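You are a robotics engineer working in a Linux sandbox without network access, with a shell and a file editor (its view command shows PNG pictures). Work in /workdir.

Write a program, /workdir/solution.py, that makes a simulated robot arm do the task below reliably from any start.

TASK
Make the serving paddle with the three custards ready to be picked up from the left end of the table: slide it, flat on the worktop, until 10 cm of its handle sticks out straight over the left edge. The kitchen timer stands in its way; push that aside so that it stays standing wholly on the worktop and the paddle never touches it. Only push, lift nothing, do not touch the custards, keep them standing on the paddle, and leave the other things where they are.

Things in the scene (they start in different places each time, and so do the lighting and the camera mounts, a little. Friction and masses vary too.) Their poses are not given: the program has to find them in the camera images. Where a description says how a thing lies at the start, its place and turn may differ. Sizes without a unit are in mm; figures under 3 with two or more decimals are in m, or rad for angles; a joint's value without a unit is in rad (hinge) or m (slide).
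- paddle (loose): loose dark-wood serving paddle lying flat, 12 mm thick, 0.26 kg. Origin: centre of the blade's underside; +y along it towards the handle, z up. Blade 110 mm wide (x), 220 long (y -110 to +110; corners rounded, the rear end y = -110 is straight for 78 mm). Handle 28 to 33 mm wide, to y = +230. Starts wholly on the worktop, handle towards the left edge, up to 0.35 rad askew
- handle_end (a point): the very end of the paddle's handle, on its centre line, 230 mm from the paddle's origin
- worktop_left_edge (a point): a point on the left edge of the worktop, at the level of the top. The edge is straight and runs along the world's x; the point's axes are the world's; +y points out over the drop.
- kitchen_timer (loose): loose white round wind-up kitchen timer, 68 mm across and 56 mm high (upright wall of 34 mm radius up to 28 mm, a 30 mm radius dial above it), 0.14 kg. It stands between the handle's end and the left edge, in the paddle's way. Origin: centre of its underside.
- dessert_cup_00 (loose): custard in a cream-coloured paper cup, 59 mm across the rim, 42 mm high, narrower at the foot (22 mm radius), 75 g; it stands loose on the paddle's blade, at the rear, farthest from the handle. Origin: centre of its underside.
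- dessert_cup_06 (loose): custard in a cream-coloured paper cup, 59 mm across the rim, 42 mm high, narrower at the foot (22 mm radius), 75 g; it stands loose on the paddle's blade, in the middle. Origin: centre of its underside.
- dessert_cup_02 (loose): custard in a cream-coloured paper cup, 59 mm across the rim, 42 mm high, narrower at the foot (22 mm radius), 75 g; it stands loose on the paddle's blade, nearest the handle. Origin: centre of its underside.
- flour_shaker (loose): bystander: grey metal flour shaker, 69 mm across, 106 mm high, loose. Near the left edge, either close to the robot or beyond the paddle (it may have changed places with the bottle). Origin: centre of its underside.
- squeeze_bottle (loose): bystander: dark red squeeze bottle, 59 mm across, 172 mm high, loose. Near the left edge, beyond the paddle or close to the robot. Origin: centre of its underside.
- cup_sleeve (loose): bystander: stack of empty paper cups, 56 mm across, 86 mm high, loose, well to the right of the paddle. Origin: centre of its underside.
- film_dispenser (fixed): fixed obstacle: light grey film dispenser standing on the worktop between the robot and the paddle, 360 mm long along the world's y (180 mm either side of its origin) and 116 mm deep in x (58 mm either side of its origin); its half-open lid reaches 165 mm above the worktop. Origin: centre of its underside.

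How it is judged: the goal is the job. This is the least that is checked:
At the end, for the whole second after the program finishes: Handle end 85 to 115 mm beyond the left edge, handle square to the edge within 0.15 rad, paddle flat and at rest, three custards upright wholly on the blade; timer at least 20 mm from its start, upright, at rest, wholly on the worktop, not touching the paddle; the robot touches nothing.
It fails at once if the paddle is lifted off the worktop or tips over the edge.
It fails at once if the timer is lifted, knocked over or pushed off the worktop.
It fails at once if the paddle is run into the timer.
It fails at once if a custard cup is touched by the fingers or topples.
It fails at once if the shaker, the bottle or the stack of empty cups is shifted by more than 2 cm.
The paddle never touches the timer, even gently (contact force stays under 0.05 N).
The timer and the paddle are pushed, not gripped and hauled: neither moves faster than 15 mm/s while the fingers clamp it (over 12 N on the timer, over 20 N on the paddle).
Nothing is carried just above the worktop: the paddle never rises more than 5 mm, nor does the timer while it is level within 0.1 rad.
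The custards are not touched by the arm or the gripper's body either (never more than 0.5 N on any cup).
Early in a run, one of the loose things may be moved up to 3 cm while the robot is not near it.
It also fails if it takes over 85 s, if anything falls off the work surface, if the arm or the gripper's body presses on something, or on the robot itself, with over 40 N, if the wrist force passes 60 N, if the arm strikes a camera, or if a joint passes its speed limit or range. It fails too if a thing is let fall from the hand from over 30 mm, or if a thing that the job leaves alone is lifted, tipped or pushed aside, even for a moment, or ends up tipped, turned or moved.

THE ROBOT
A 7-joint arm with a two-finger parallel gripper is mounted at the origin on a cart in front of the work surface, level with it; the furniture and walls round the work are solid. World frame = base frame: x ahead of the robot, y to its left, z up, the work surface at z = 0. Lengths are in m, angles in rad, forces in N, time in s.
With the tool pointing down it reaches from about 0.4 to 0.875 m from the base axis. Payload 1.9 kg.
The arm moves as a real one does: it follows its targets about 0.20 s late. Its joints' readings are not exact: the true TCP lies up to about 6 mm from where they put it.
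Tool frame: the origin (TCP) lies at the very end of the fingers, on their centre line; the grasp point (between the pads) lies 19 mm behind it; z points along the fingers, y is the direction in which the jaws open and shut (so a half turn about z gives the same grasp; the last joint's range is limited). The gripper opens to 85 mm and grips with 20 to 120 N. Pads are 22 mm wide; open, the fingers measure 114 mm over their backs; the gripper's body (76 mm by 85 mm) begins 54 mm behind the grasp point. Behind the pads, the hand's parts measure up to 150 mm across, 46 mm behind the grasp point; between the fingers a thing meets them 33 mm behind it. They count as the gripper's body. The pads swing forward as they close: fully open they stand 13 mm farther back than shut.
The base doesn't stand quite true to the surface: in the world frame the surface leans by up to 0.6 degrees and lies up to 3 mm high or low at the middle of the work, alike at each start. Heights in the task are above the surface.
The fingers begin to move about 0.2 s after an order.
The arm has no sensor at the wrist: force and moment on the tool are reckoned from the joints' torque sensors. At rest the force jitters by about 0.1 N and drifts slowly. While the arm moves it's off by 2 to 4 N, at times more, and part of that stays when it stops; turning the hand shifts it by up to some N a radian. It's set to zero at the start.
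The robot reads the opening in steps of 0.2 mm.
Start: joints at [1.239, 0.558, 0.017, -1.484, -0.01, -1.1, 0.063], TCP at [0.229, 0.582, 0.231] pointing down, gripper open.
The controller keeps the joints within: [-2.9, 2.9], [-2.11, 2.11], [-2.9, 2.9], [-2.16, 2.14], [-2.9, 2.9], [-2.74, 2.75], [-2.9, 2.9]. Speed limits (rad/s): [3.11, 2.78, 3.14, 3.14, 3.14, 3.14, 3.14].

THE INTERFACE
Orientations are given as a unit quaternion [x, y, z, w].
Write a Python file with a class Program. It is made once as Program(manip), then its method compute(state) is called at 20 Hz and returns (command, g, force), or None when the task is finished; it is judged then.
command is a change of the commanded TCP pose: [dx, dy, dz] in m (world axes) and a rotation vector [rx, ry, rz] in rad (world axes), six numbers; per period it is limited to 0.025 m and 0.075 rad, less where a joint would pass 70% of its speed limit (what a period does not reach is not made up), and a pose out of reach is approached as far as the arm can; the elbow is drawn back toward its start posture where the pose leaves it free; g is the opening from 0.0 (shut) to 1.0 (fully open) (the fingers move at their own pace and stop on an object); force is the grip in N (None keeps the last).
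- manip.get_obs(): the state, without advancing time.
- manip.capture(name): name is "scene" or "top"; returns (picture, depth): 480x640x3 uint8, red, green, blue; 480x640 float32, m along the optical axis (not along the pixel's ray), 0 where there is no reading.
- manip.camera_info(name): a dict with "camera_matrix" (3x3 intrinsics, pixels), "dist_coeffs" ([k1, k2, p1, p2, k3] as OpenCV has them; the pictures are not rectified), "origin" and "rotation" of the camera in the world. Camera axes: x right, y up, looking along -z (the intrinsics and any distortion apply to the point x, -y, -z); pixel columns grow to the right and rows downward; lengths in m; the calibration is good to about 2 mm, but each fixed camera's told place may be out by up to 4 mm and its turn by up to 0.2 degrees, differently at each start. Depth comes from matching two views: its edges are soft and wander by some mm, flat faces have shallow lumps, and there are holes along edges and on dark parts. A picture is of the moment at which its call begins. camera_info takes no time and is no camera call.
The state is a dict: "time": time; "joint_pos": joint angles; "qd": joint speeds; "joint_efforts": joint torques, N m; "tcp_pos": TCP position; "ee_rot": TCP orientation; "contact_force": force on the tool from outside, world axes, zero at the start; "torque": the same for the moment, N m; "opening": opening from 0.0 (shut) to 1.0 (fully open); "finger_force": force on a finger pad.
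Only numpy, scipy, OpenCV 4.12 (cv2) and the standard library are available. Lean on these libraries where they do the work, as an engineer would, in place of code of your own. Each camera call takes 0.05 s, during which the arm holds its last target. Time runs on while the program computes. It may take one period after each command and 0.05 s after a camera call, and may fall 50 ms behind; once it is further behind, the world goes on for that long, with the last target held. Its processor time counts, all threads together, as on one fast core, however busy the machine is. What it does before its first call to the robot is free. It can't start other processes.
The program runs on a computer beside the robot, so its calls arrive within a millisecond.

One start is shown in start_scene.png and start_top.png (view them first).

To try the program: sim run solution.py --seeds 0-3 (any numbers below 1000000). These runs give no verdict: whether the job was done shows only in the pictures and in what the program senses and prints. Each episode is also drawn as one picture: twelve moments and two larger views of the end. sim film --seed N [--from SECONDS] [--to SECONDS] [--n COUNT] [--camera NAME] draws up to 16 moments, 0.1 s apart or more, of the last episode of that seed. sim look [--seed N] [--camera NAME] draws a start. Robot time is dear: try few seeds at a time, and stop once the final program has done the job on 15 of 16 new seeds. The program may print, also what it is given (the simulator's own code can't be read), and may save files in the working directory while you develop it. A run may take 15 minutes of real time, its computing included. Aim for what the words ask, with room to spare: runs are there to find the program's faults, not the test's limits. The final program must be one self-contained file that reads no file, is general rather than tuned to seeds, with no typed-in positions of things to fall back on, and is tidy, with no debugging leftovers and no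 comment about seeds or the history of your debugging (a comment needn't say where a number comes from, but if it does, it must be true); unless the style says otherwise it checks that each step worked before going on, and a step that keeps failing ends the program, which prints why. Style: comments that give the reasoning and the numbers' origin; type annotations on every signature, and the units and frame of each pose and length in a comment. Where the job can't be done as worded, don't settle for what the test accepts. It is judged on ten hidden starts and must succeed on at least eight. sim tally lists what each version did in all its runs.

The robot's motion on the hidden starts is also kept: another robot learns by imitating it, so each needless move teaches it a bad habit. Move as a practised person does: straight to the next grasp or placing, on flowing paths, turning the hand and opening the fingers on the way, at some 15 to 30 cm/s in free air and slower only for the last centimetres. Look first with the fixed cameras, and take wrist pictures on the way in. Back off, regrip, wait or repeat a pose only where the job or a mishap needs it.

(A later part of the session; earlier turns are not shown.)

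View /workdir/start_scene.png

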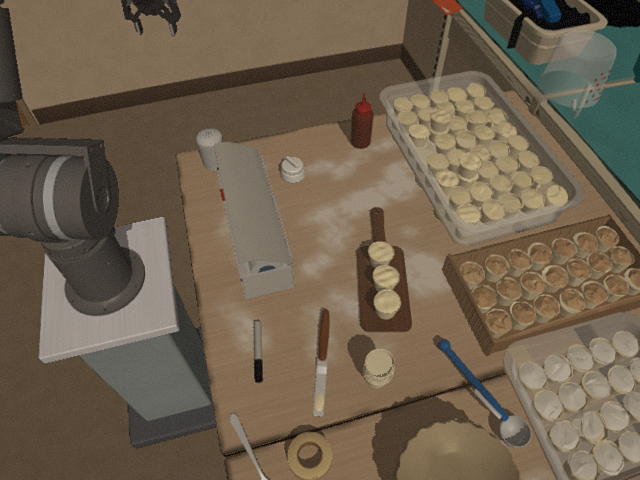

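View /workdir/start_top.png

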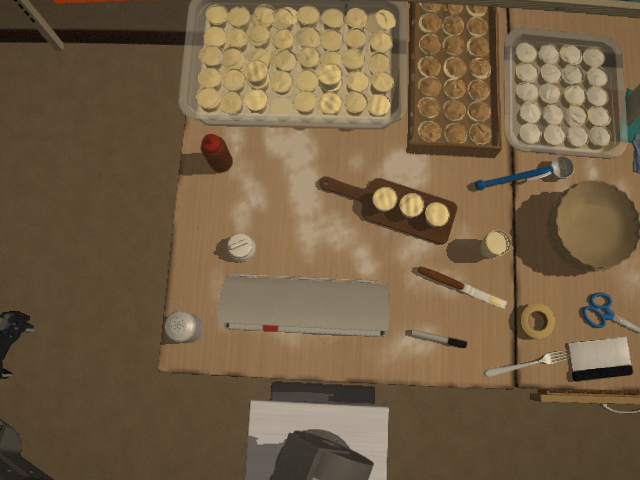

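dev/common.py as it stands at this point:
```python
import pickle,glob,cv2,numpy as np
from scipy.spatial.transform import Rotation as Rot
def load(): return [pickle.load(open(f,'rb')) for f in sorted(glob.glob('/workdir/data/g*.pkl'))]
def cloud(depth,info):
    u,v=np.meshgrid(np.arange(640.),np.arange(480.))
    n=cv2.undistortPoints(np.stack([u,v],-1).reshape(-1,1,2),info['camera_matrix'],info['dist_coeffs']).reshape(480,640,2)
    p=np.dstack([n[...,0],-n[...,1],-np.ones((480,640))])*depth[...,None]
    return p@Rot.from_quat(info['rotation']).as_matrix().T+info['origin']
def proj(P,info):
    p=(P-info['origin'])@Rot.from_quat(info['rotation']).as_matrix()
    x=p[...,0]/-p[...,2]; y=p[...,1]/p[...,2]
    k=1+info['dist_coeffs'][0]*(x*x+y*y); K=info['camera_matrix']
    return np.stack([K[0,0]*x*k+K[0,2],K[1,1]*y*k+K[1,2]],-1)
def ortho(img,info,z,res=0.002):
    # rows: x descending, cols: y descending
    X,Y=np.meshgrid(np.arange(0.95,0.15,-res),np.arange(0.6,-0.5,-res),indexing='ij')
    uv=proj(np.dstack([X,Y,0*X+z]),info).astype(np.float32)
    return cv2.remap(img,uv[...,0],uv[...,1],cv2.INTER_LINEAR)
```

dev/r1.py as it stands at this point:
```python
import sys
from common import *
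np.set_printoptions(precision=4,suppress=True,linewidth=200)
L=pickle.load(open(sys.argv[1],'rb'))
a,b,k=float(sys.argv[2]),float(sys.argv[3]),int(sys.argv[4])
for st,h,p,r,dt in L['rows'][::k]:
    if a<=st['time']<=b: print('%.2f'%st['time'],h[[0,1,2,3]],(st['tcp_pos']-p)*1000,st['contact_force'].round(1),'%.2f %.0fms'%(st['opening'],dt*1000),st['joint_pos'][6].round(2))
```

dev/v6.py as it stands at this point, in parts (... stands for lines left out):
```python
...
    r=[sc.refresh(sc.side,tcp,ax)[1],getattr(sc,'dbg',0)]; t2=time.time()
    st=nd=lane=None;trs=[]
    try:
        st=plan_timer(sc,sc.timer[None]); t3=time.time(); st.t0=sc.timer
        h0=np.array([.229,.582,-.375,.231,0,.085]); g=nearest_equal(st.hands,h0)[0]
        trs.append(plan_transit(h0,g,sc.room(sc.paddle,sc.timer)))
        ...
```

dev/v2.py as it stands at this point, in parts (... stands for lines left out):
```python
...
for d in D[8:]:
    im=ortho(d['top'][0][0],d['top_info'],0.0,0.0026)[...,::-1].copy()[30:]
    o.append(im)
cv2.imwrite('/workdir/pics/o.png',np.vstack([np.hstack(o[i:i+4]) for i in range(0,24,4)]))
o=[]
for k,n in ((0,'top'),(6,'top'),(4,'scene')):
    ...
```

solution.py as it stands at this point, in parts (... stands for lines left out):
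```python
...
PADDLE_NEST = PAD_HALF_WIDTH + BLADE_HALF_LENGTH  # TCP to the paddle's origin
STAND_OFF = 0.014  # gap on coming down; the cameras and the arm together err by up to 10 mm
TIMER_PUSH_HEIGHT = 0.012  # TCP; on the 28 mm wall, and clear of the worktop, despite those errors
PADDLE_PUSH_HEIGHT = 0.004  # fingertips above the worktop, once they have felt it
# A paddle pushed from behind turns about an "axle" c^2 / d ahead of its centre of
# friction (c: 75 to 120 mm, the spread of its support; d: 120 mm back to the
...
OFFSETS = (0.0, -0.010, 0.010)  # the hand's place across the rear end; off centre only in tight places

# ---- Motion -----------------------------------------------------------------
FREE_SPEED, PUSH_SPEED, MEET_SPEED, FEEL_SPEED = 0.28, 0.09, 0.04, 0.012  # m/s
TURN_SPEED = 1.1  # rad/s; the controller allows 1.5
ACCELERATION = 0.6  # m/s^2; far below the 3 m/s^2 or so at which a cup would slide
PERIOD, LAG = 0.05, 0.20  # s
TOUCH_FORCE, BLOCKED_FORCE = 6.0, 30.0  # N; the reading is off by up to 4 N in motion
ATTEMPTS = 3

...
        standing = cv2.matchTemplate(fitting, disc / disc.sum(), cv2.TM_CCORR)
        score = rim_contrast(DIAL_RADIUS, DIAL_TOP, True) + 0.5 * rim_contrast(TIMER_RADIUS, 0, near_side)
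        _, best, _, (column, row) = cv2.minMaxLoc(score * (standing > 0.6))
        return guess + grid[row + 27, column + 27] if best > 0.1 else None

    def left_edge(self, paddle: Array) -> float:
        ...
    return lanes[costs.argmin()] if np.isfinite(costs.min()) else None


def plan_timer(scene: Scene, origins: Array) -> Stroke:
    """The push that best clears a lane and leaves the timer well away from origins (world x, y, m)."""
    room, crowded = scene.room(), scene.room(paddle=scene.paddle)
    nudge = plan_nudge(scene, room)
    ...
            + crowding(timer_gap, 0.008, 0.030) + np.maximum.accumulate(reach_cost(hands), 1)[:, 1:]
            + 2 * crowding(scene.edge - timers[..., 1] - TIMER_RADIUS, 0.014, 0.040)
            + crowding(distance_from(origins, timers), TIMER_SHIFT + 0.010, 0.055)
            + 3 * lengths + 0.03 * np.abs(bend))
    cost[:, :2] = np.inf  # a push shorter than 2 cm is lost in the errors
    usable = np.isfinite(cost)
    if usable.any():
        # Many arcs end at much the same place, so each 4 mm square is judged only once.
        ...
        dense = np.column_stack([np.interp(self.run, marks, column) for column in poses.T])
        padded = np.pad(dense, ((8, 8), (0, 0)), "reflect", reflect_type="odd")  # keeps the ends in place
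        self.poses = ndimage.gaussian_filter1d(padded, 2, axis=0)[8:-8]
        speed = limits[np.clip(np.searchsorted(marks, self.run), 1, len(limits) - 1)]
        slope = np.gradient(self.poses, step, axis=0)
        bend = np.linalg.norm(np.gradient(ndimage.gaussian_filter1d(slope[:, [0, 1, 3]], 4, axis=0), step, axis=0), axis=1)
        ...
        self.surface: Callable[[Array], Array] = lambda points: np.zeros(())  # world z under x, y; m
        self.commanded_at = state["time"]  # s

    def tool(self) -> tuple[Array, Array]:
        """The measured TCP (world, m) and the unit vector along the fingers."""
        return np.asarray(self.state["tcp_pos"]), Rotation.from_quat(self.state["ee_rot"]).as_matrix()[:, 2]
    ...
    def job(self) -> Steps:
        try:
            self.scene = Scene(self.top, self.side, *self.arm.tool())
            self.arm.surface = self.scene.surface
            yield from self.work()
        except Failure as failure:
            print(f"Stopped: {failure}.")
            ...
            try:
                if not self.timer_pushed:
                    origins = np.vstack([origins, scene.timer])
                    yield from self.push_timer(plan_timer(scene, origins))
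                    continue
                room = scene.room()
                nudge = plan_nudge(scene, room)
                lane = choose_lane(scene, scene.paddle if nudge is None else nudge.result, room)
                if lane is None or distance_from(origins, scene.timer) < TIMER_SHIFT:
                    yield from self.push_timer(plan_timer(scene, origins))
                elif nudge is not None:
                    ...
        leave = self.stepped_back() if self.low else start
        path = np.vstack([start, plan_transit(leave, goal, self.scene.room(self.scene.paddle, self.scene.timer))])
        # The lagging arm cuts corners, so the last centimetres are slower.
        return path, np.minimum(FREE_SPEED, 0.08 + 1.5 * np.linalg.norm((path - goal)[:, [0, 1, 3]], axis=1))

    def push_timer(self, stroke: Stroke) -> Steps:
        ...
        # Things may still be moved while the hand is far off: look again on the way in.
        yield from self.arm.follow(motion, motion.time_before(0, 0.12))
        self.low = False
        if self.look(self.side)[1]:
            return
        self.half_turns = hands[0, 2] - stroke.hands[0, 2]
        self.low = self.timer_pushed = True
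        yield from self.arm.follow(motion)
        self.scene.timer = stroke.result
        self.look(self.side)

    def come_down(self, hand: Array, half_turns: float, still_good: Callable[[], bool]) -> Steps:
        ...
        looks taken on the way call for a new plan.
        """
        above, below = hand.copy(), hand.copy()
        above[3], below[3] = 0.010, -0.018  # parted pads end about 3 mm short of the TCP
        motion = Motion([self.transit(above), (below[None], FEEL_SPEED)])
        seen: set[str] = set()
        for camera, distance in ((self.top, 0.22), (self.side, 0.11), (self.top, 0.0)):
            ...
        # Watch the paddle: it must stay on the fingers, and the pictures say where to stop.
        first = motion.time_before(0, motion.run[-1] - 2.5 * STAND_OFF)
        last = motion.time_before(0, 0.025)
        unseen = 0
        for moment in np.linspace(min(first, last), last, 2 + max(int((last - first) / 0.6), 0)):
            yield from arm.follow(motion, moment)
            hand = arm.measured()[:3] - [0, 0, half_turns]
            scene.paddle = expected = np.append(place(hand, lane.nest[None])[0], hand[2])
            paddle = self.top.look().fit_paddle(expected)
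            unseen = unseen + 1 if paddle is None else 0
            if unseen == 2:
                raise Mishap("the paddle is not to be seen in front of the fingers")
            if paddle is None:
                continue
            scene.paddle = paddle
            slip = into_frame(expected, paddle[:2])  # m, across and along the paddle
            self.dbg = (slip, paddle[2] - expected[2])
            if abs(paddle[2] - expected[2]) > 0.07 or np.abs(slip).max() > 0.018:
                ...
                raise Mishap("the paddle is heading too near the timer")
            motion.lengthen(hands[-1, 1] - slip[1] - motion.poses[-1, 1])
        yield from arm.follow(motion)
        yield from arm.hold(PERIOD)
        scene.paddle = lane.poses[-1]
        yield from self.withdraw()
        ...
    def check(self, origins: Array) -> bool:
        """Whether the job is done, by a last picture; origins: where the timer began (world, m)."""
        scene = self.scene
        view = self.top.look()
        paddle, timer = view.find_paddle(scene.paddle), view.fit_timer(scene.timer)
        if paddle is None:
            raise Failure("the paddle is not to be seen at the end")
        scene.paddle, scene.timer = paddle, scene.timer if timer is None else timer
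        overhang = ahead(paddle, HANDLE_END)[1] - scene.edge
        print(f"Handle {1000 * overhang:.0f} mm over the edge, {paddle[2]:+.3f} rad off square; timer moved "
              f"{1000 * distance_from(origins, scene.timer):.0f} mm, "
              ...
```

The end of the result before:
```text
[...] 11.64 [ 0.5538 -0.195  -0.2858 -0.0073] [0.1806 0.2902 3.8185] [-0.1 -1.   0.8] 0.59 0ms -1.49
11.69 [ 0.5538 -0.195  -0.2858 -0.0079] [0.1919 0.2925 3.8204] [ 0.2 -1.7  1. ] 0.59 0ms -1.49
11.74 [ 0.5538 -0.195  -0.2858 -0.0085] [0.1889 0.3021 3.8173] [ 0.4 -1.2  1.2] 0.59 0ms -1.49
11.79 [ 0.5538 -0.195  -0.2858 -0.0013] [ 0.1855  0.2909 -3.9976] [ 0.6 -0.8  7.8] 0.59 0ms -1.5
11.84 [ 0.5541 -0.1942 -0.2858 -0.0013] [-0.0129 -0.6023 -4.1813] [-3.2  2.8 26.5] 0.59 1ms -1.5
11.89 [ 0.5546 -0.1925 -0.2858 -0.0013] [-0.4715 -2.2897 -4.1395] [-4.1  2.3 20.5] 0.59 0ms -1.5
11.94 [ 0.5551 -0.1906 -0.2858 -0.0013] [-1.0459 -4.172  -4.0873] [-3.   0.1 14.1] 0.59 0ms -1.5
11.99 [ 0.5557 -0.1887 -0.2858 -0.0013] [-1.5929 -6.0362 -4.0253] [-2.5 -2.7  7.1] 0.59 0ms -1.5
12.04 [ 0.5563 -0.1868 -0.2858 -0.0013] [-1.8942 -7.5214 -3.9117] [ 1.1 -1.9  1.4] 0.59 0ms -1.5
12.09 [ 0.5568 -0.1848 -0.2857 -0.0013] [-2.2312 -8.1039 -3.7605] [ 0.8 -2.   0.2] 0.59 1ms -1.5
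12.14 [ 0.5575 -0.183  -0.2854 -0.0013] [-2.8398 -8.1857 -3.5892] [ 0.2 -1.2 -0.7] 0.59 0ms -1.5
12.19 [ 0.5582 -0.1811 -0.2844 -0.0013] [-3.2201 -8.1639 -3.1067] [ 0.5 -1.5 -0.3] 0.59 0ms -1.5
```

```bash
cd /workdir; sim film --seed 2 --from 0.2 --to 2.6 --n 12 --camera top
python3 - <<'E'
s=open('solution.py').read()
def rep(a,b):
    global s
    assert s.count(a)==1,(a,s.count(a))
    s=s.replace(a,b)
rep("speed = limits[np.clip(np.searchsorted(marks, self.run), 1, len(limits) - 1)]","speed = np.interp(self.run, marks, limits)")
rep("Motion([self.transit(above), (below[None], FEEL_SPEED)])","Motion([self.transit(above), (np.array([above, below]), FEEL_SPEED)])")
rep("0.08 + 1.5 * np","0.05 + 2 * np")
rep("0.28, 0.09, 0.04, 0.012","0.28, 0.10, 0.04, 0.009")
rep("TOUCH_FORCE, BLOCKED_FORCE = 6.0, 30.0","TOUCH_FORCE, BLOCKED_FORCE = 4.5, 40.0")
rep("PADDLE_PUSH_HEIGHT = 0.004","PADDLE_PUSH_HEIGHT = 0.003")
rep("above[3], below[3] = 0.010, -0.018","above[3], below[3] = 0.006, -0.020")
rep("best > 0.1 ","best > 0.2 ")
rep("            self.arm.surface = self.scene.surface\n","            self.arm.set_surface(self.scene.surface)\n")
rep('''    def tool(self)''','''    def set_surface(self, surface: Callable[[Array], Array]) -> None:
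        """Reckon heights from the worktop, whose world z (m) surface gives for world x, y."""
        self.surface = surface
        self.hand[3] = self.position[2] - surface(self.position[:2])

    def tool(self)''')
rep("def plan_timer(scene: Scene, origins: Array) -> Stroke:\n    \"\"\"The push that best clears a lane and leaves the timer well away from origins (world x, y, m).\"\"\"",
"def plan_timer(scene: Scene, origins: Array, present: Array) -> Stroke:\n    \"\"\"The push that best clears a lane and leaves the timer well away from origins (world x, y, m).\n\n    Of pushes that are as good, it takes the one that turns the hand least from its present pose.\n    \"\"\"")
rep("+ 3 * lengths + 0.03 * np.abs(bend))","+ 3 * lengths + 0.03 * np.abs(bend))\n    turning = np.abs((first - present[2] + np.pi / 2) % np.pi - np.pi / 2)\n    cost += 0.3 * np.maximum(turning - 3 * np.linalg.norm(scene.timer - present[:2]), 0)  # 3 rad/m is free on the way")
s=s.replace("plan_timer(scene, origins))","plan_timer(scene, origins, self.arm.hand))")
rep('''        self.scene.timer = stroke.result
        self.look(self.side)''','''        yield from self.arm.hold(LAG / 2)
        self.scene.timer = stroke.result
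        self.look(self.side)''')
rep('''        if self.look(self.side)[1]:
            return
''','''        seen, moved = self.look(self.side)
        if "timer" not in seen:
            moved |= self.look(self.top)[1]
        if moved:
            return
''')
rep('''            paddle = self.top.look().fit_paddle(expected)
''','''            # The arm may hide the paddle from one camera; then the other takes over.
            paddle = cameras[0].look().fit_paddle(expected)
''')
rep('''            if unseen == 2:''','''            if unseen == 3:''')
rep('''            if paddle is None:
                continue
''','''            if paddle is None:
                cameras.reverse()
                continue
''')
rep("        unseen = 0\n","        cameras, unseen = [self.top, self.side], 0\n")
rep("yield from arm.hold(PERIOD)","yield from arm.hold(LAG / 2)")
rep('''        view = self.top.look()
        paddle, timer = view.find_paddle(scene.paddle), view.fit_timer(scene.timer)
        if paddle is None:
            raise Failure("the paddle is not to be seen at the end")
        scene.paddle, scene.timer = paddle, scene.timer if timer is None else timer
''','''        views = [self.top.look(), self.side.look()]  # the arm may hide either thing from one of them
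        paddles = [pose for view in views if (pose := view.find_paddle(scene.paddle)) is not None]
        timers = [spot for view in views if (spot := view.fit_timer(scene.timer)) is not None]
        self.dbg3 = (paddles, timers, scene.paddle)
        if not paddles:
            raise Failure("the paddle is not to be seen at the end")
        scene.paddle = paddle = paddles[0]
        scene.timer = timers[0] if timers else scene.timer
''')
open('solution.py','w').write(s)
m=open('dev/mk.sh').read()
m=m.replace("def plan_timer(sc,o):\n    r=_pt(sc,o)","def plan_timer(sc,o,h):\n    r=_pt(sc,o,h)")
m=m.replace("        if r is None:\n","        if r is None:\n            print(getattr(s,'dbg3',None))\n")
m=m.replace("    def compute(s,st):","""    def lift_off(s,hands,height):
        print('%.2f'%_L['t'],'touch',round((height-PADDLE_PUSH_HEIGHT)*1000,1),hands[0]); _L['floor']=height-PADDLE_PUSH_HEIGHT; _L['t0']=_L['t']
        return (yield from super().lift_off(hands,height))
    def check(s,o):
        z=[r[0]['tcp_pos'][2]-s.scene.surface(r[0]['tcp_pos'][:2])-_L['floor'] for r in _L['rows'] if r[0]['time']>_L['t0']+.5 and r[1][3]<_L['floor']+.0031]
        print('tip height in push %.1f..%.1f'%(min(z)*1000,max(z)*1000))
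        ok=super().check(o)
        if PROBE:
            a=s.arm.hand.copy(); b=a.copy(); b[3]=_L['floor']+.005; c=b.copy(); c[3]-=.015
            m=Motion([(np.array([a,b]),.1),(np.array([b,c]),FEEL_SPEED)])
            def g():
                yield from s.arm.follow(m,m.time_before(0,0)); h=yield from s.arm.feel_worktop(m)
                print('end floor - start floor %.1f'%((h-_L['floor'])*1000)); b[3]=h+.01; yield s.arm.command(b)
            s.extra=g()
        return ok
    extra=iter(())
    def compute(s,st):""").replace("        r=super().compute(st)\n","        r=super().compute(st) or next(s.extra,None)\n")
m=m.replace("cat >>","echo \"PROBE=${1:-0}\" >> /workdir/dev/logged.py\ncat >>")
open('dev/mk.sh','w').write(m)
v=open('dev/v6.py').read().replace("plan_timer(sc,sc.timer[None])","plan_timer(sc,sc.timer[None],np.array([.229,.582,-.375,.231,0,.085]))"); open('dev/v6.py','w').write(v)
E
sh dev/mk.sh 1; sim run dev/logged.py --seeds 0,12,14,25
```

```text
picture: /workdir/pics/part_0_2.png
seed 0: ran (19.78 s, 0.38 s of it while the program computed)
  peaks (forces smoothed over 0.04 s; joint_speed as a share of its limit): {'wrist_N': 16.72, 'joint_speed': 0.31}
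  printed:
    0.07 plan_timer [ 0.6126 -0.1993 -0.3416] [0.542  0.2632] -> [0.473  0.2753] turn [1.3963 1.3963]
    2.32 refresh ('scene', ({'paddle', 'timer'}, set()), array([ 0.6126, -0.1993, -0.3416]), array([0.542 , 0.2632]))
    4.67 refresh ('scene', ({'paddle', 'timer'}, {'timer'}), array([ 0.6126, -0.1993, -0.3416]), array([0.4835, 0.2843]))
    6.98 refresh ('top', ({'paddle', 'timer'}, {'timer'}), array([ 0.6126, -0.1993, -0.3416]), array([0.4775, 0.2813]))
    7.38 refresh ('scene', ({'paddle', 'timer'}, set()), array([ 0.6126, -0.1993, -0.3416]), array([0.4775, 0.2813]))
    9.78 touch -5.5 [ 0.5674 -0.3265 -0.3416  0.003   0.      0.05  ]
    10.53 slip [-0.0014  0.0017] 0.002
    11.13 slip [-0.0028  0.001 ] 0.002
    11.73 slip [-0.0023  0.0017] 0.005
    12.33 slip [-0.0016  0.0007] 0.005
    12.93 slip [-0.0018  0.0013] 0.004
    14.08 slip [0.0009 0.0003] 0.018
    14.68 slip [0.0004 0.0016] 0.014
    15.28 slip [-0.0002  0.0037] 0.008
    tip height in push 1.8..7.5
    Handle 99 mm over the edge, +0.008 rad off square; timer moved 68 mm, 62 mm inside the edge.
    end floor - start floor -0.3
    ([array([0.614 , 0.2494, 0.0075]), array([0.6139, 0.2501, 0.0087])], [array([0.4775, 0.2843])], array([0.6149, 0.2502, 0.    ]))
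    /workdir/data/r_19446066.pkl
seed 12: ran (18.38 s, 0.28 s of it while the program computed)
  peaks (forces smoothed over 0.04 s; joint_speed as a share of its limit): {'wrist_N': 18.54, 'joint_speed': 0.28}
  printed:
    0.06 plan_timer [ 0.6187 -0.0682 -0.2264] [0.6558 0.2753] -> [0.6927 0.3211] turn [5.9341 5.2741]
    2.37 refresh ('scene', ({'paddle', 'timer'}, set()), array([ 0.6187, -0.0682, -0.2264]), array([0.6558, 0.2753]))
    4.72 refresh ('scene', ({'paddle'}, set()), array([ 0.6187, -0.0682, -0.2264]), array([0.6927, 0.3211]))
    6.53 refresh ('top', ({'paddle', 'timer'}, {'timer'}), array([ 0.6187, -0.0682, -0.2264]), array([0.6822, 0.3586]))
    6.53 refresh ('top', ({'paddle', 'timer'}, set()), array([ 0.6187, -0.0682, -0.2264]), array([0.6822, 0.3586]))
    7.23 refresh ('scene', ({'paddle', 'timer'}, set()), array([ 0.6187, -0.0682, -0.2264]), array([0.6822, 0.3586]))
    9.73 touch -5.7 [ 0.5884 -0.1998 -0.2264  0.003   0.      0.05  ]
    10.63 slip [-0.0006 -0.0007] 0.009
    11.73 slip [-0.0003 -0.0027] 0.013
    12.28 slip [ 0.0011 -0.0049] 0.023
    12.83 slip [ 0.0009 -0.0035] 0.020
    13.38 slip [ 0.0007 -0.0026] 0.016
    13.93 slip [-0.0001 -0.0021] 0.015
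    tip height in push 1.5..7.4
    Handle 104 mm over the edge, +0.010 rad off square; timer moved 87 mm, -14 mm inside the edge.
    end floor - start floor 0.3
    ([array([0.5774, 0.252 , 0.0101]), array([0.5778, 0.2475, 0.0172])], [], array([0.5781, 0.2483, 0.    ]))
    /workdir/data/r_19444083.pkl
seed 14: ran (17.52 s, 0.32 s of it while the program computed)
  peaks (forces smoothed over 0.04 s; joint_speed as a share of its limit): {'wrist_N': 22.46, 'joint_speed': 0.34}
  printed:
    0.07 plan_timer [ 0.527  -0.0639  0.2535] [0.6507 0.2631] -> [0.6876 0.3089] turn [5.9341 5.2741]
    2.42 refresh ('scene', ({'timer', 'paddle'}, set()), array([ 0.527 , -0.0639,  0.2535]), array([0.6507, 0.2631]))
    4.82 refresh ('scene', ({'paddle'}, set()), array([ 0.527 , -0.0639,  0.2535]), array([0.6876, 0.3089]))
    6.52 refresh ('top', ({'timer', 'paddle'}, {'timer'}), array([ 0.527 , -0.0639,  0.2535]), array([0.6966, 0.3164]))
    6.92 refresh ('scene', ({'paddle'}, set()), array([ 0.527 , -0.0639,  0.2535]), array([0.6966, 0.3164]))
    9.22 touch -4.1 [ 0.5706 -0.1921  0.2535  0.003   0.      0.04  ]
    10.72 slip [-0.0062  0.0026] 0.035
    12.47 slip [-0.0055  0.0031] 0.010
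    13.02 slip [-0.0067  0.0041] 0.026
    tip height in push 3.9..5.2
    Handle 103 mm over the edge, +0.007 rad off square; timer moved 72 mm, 32 mm inside the edge.
    end floor - start floor 0.3
    ([array([0.5024, 0.2569, 0.0066]), array([0.5032, 0.2538, 0.0131])], [array([0.6966, 0.3179]), array([0.6951, 0.3179])], array([0.5087, 0.2541, 0.    ]))
    /workdir/data/r_19441443.pkl
seed 25: ran (24.05 s, 0.4 s of it while the program computed)
  peaks (forces smoothed over 0.04 s; joint_speed as a share of its limit): {'wrist_N': 23.48, 'joint_speed': 0.49}
  printed:
    0.06 plan_timer [ 0.5681 -0.2938 -0.094 ] [0.5794 0.2831] -> [0.5105 0.2953] turn [1.3963 1.3963]
    2.37 refresh ('scene', ({'timer', 'paddle'}, set()), array([ 0.5681, -0.2938, -0.094 ]), array([0.5794, 0.2831]))
    4.67 refresh ('scene', ({'timer', 'paddle'}, {'timer'}), array([ 0.5681, -0.2938, -0.094 ]), array([0.518 , 0.2998]))
    7.43 refresh ('top', ({'timer', 'paddle'}, {'timer'}), array([ 0.5681, -0.2938, -0.094 ]), array([0.509 , 0.2968]))
    7.88 refresh ('scene', ({'paddle'}, set()), array([ 0.5681, -0.2938, -0.094 ]), array([0.509 , 0.2968]))
    9.83 touch -0.8 [ 0.5018 -0.4216 -0.454   0.003  -0.45    0.    ]
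    11.38 refresh ('top', ({'timer', 'paddle'}, {'paddle'}), array([ 0.5929, -0.235 , -0.0812]), array([0.509 , 0.2968]))
    11.38 refresh ('top', ({'timer', 'paddle'}, set()), array([ 0.5929, -0.235 , -0.0812]), array([0.509 , 0.2968]))
    11.38 refresh ('scene', ({'paddle'}, set()), array([ 0.5929, -0.235 , -0.0812]), array([0.509 , 0.2968]))
    14.30 touch -6.2 [ 0.5819 -0.3696 -0.0812  0.003   0.      0.05  ]
    15.05 slip [-0.0011 -0.0032] 0.008
    15.65 slip [-0.0018 -0.0038] 0.008
    16.80 slip [-0.0001 -0.0044] 0.007
    17.35 slip [ 0.0004 -0.003 ] 0.009
    17.95 slip [ 0.0006 -0.002 ] 0.009
    18.50 slip [ 0.0007 -0.0019] 0.008
    19.10 slip [-0.0001  0.0002] 0.008
    19.65 slip [-0.0003 -0.0009] 0.005
    tip height in push 3.5..5.5
    Handle 99 mm over the edge, +0.010 rad off square; timer moved 70 mm, 41 mm inside the edge.
    end floor - start floor 0.9
    ([array([0.6367, 0.2452, 0.0095]), array([0.6401, 0.2468, 0.007 ])], [array([0.512 , 0.3013])], array([0.6405, 0.2462, 0.    ]))
    /workdir/data/r_19458172.pkl
seed 0 drawn, picture: /workdir/pics/film_37_0.png
seed 12 drawn, picture: /workdir/pics/film_37_12.png
seed 14 drawn, picture: /workdir/pics/film_37_14.png
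seed 25 drawn, picture: /workdir/pics/film_37_25.png
4 run
```

View /workdir/pics/film_37_12.png

View /workdir/pics/part_0_2.png

```bash
cd /workdir; cat > dev/r2.py <<'E'
import sys
from common import *
o=[]
for f in sys.argv[2:]:
  L=pickle.load(open(f,'rb')); row=[]
  for i in map(int,sys.argv[1].split(',')):
    t,n,(im,d)=L['caps'][i]
    o_=ortho(im,L['info'][n],0.0,.001)[130:530,90:490,::-1].copy(); cv2.putText(o_,'%s %.1f'%(n,t),(2,14),0,.5,(255,255,255)); row.append(o_)
  o.append(np.hstack(row))
cv2.imwrite('/workdir/pics/o.png',np.vstack(o))
E
python3 dev/r2.py 0,3,4,-1 data/r_19444083.pkl data/r_19441443.pkl data/r_19446066.pkl;  python3 dev/r1.py data/r_19444083.pkl 2.9 5.6 2
```

View /workdir/pics/o.png

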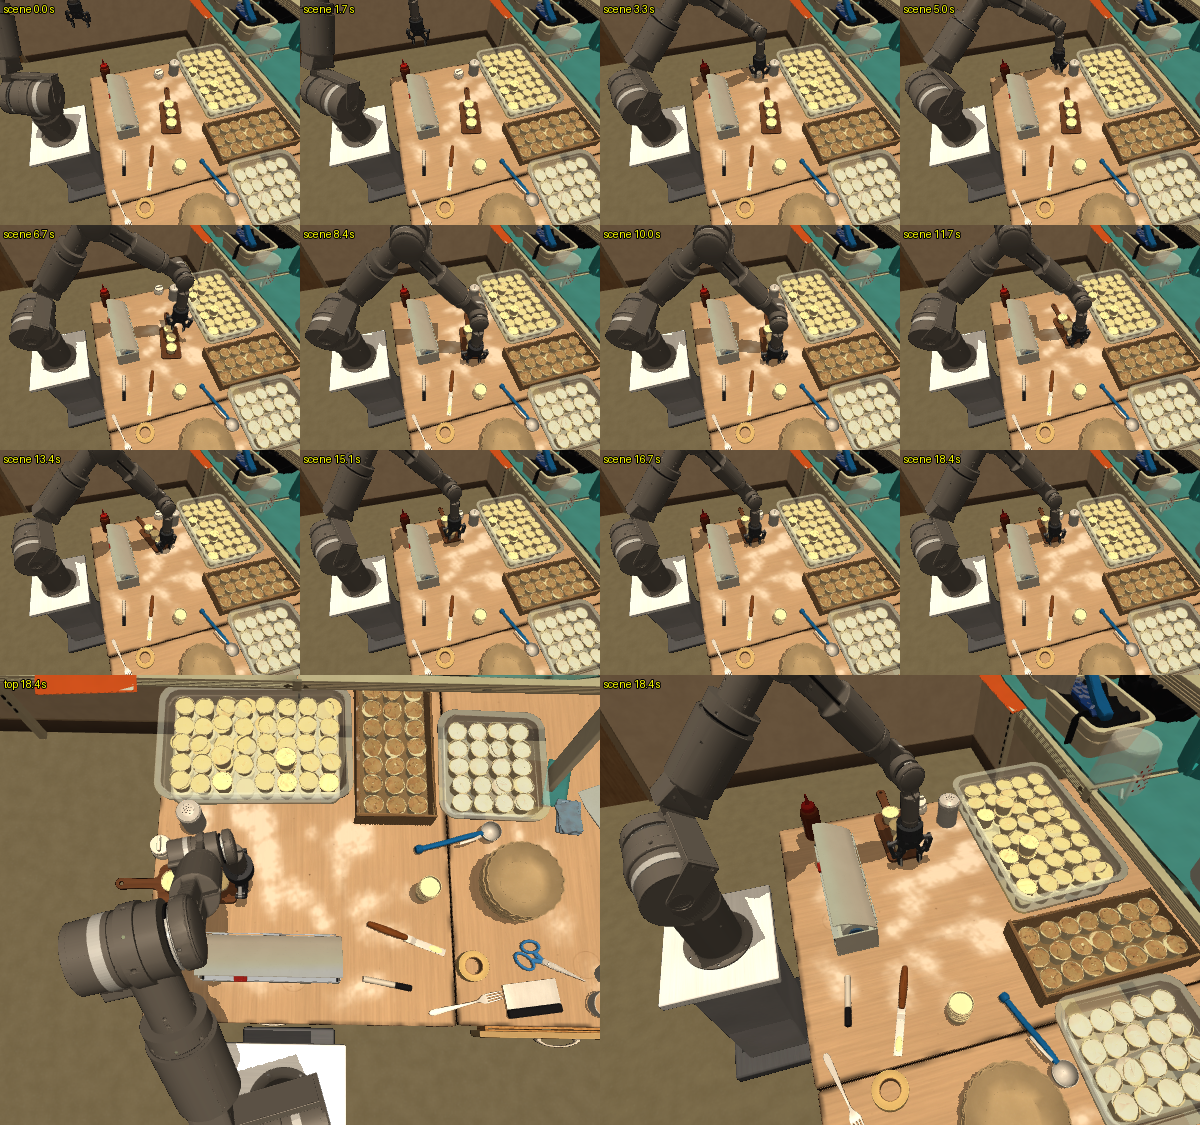

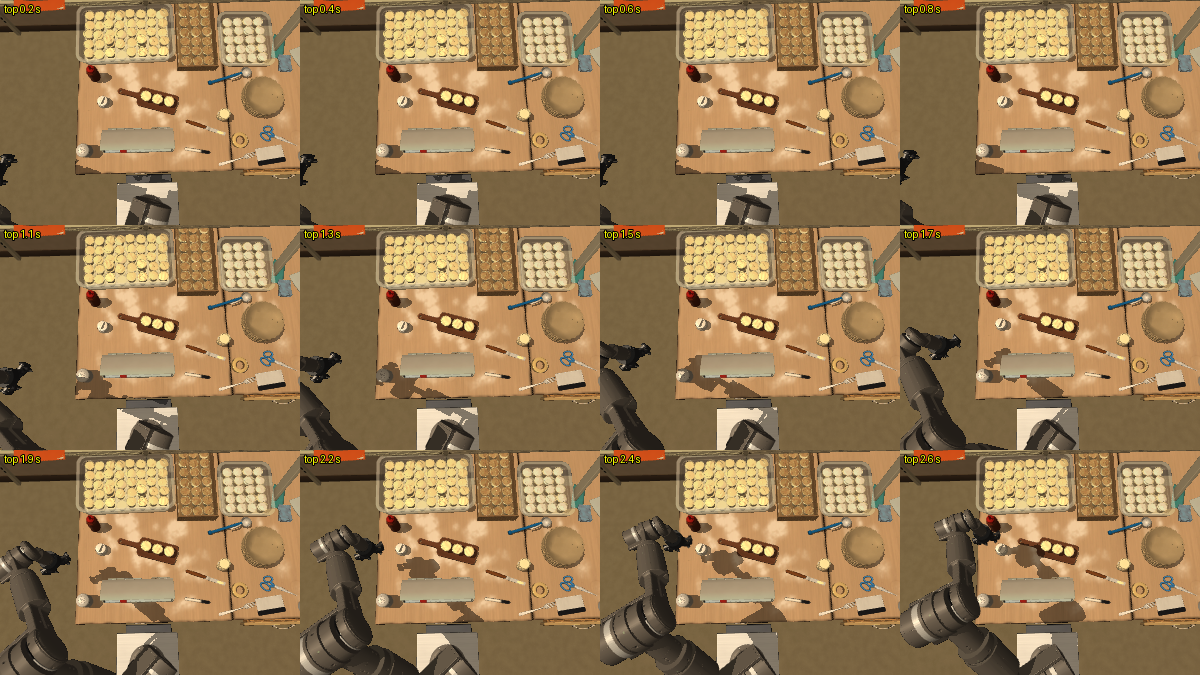

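```text
2.97 [ 0.6373  0.2247 -0.3491  0.0275] [-2.7899  0.3581 26.3893] [-0.5  0.   0.4] 0.42 0ms -0.82
3.07 [ 0.6373  0.2247 -0.3491  0.0202] [-0.9297  0.6891 22.5038] [-1.  -0.7  1. ] 0.42 0ms -0.82
3.17 [ 0.6374  0.2249 -0.3491  0.0143] [ 0.662   1.2105 19.4376] [-1.2 -0.4  1.4] 0.42 0ms -0.82
3.27 [ 0.6382  0.227  -0.3491  0.0121] [ 1.1893 -0.5105 14.1928] [-2.8  0.8  1.4] 0.42 0ms -0.82
3.37 [ 0.6395  0.2307 -0.3491  0.012 ] [ 0.3965 -3.9079  8.1688] [-2.8 -0.2  0.9] 0.42 0ms -0.82
3.47 [ 0.6409  0.2344 -0.3493  0.012 ] [-1.6714 -7.6     3.7357] [-2.3  0.3  0.9] 0.42 0ms -0.82
3.57 [ 0.6419  0.2382 -0.3584  0.012 ] [ -3.853  -11.3537   0.7374] [-2.9  0.9  0.7] 0.42 0ms -0.81
3.67 [ 0.6421  0.242  -0.3907  0.012 ] [ -1.2488 -12.8675   0.2316] [-1.7  0.3  0.9] 0.42 0ms -0.8
3.77 [ 0.6421  0.2458 -0.4292  0.012 ] [  0.5051 -11.6944   0.6405] [-1.8 -0.5 -1.5] 0.42 0ms -0.79
3.87 [ 0.6422  0.2497 -0.4685  0.012 ] [ 0.41   -8.6531  0.5382] [-0.5 -0.4 -0.4] 0.42 0ms -0.77
3.97 [ 0.6427  0.2554 -0.5259  0.012 ] [-0.3041 -8.7597  0.4402] [-2.9 -0.6 -0.5] 0.42 1ms -0.73
4.07 [ 0.6441  0.2642 -0.6163  0.012 ] [ -1.5849 -13.6634   0.4412] [-1.9 -0.7 -0.8] 0.42 0ms -0.69
4.17 [ 0.6465  0.2735 -0.7129  0.012 ] [ -3.4487 -17.596    0.5548] [-1.9 -0.6 -0.4] 0.42 0ms -0.64
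4.27 [ 0.6497  0.2825 -0.8095  0.012 ] [ -5.4839 -19.2996   0.6421] [-1.2 -0.4 -0.2] 0.42 0ms -0.57
4.37 [ 0.6538  0.2911 -0.906   0.012 ] [ -7.6753 -19.4616   0.5216] [-2.2 -0.2 -0.3] 0.42 0ms -0.48
4.47 [ 0.6578  0.2979 -0.9853  0.012 ] [ -8.9355 -17.4438   0.4073] [-2.1  0.6  0.1] 0.42 0ms -0.39
4.57 [ 0.659   0.2999 -1.0091  0.012 ] [ -6.6154 -10.9487   0.2902] [-3.2 -0.5  0.3] 0.42 0ms -0.3
4.67 [ 0.659   0.2999 -1.0091  0.012 ] [-3.3807 -4.1714 -0.1983] [-2.   0.8 -0. ] 0.42 0ms -0.23
4.88 [ 0.6562  0.2982 -1.0091  0.0153] [ 1.8555  3.1342 -3.53  ] [-3.2 -0.8 -0.5] 0.42 0ms -0.16
4.98 [ 0.6509  0.2943 -1.0084  0.0231] [  7.2169   7.2693 -11.0352] [-2.6 -0.5 -0.2] 0.42 0ms -0.15
5.08 [ 0.6531  0.2841 -0.9931  0.0347] [  5.1409  17.5651 -21.0492] [-1.5  0.5 -1.2] 0.42 0ms -0.15
5.18 [ 0.6577  0.2646 -0.9637  0.0443] [ -2.9929  34.7326 -24.052 ] [-1.8  2.5 -1. ] 0.42 1ms -0.15
5.28 [ 0.6634  0.2393 -0.9255  0.0531] [ -9.1022  49.9248 -21.0088] [-2.2  2.9 -0.5] 0.42 0ms -0.17
5.38 [ 0.6689  0.2129 -0.8854  0.0603] [-10.3734  58.9067 -16.7833] [-2.4  1.9 -0.5] 0.43 0ms -0.21
5.48 [ 0.6738  0.1861 -0.8446  0.0666] [-10.2155  63.9047 -14.0083] [-1.7  2.5  0.1] 0.44 0ms -0.26
5.58 [ 0.6778  0.159  -0.8031  0.0723] [ -8.8418  65.8858 -11.9639] [-1.7  2.5 -1.1] 0.44 0ms -0.33
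```

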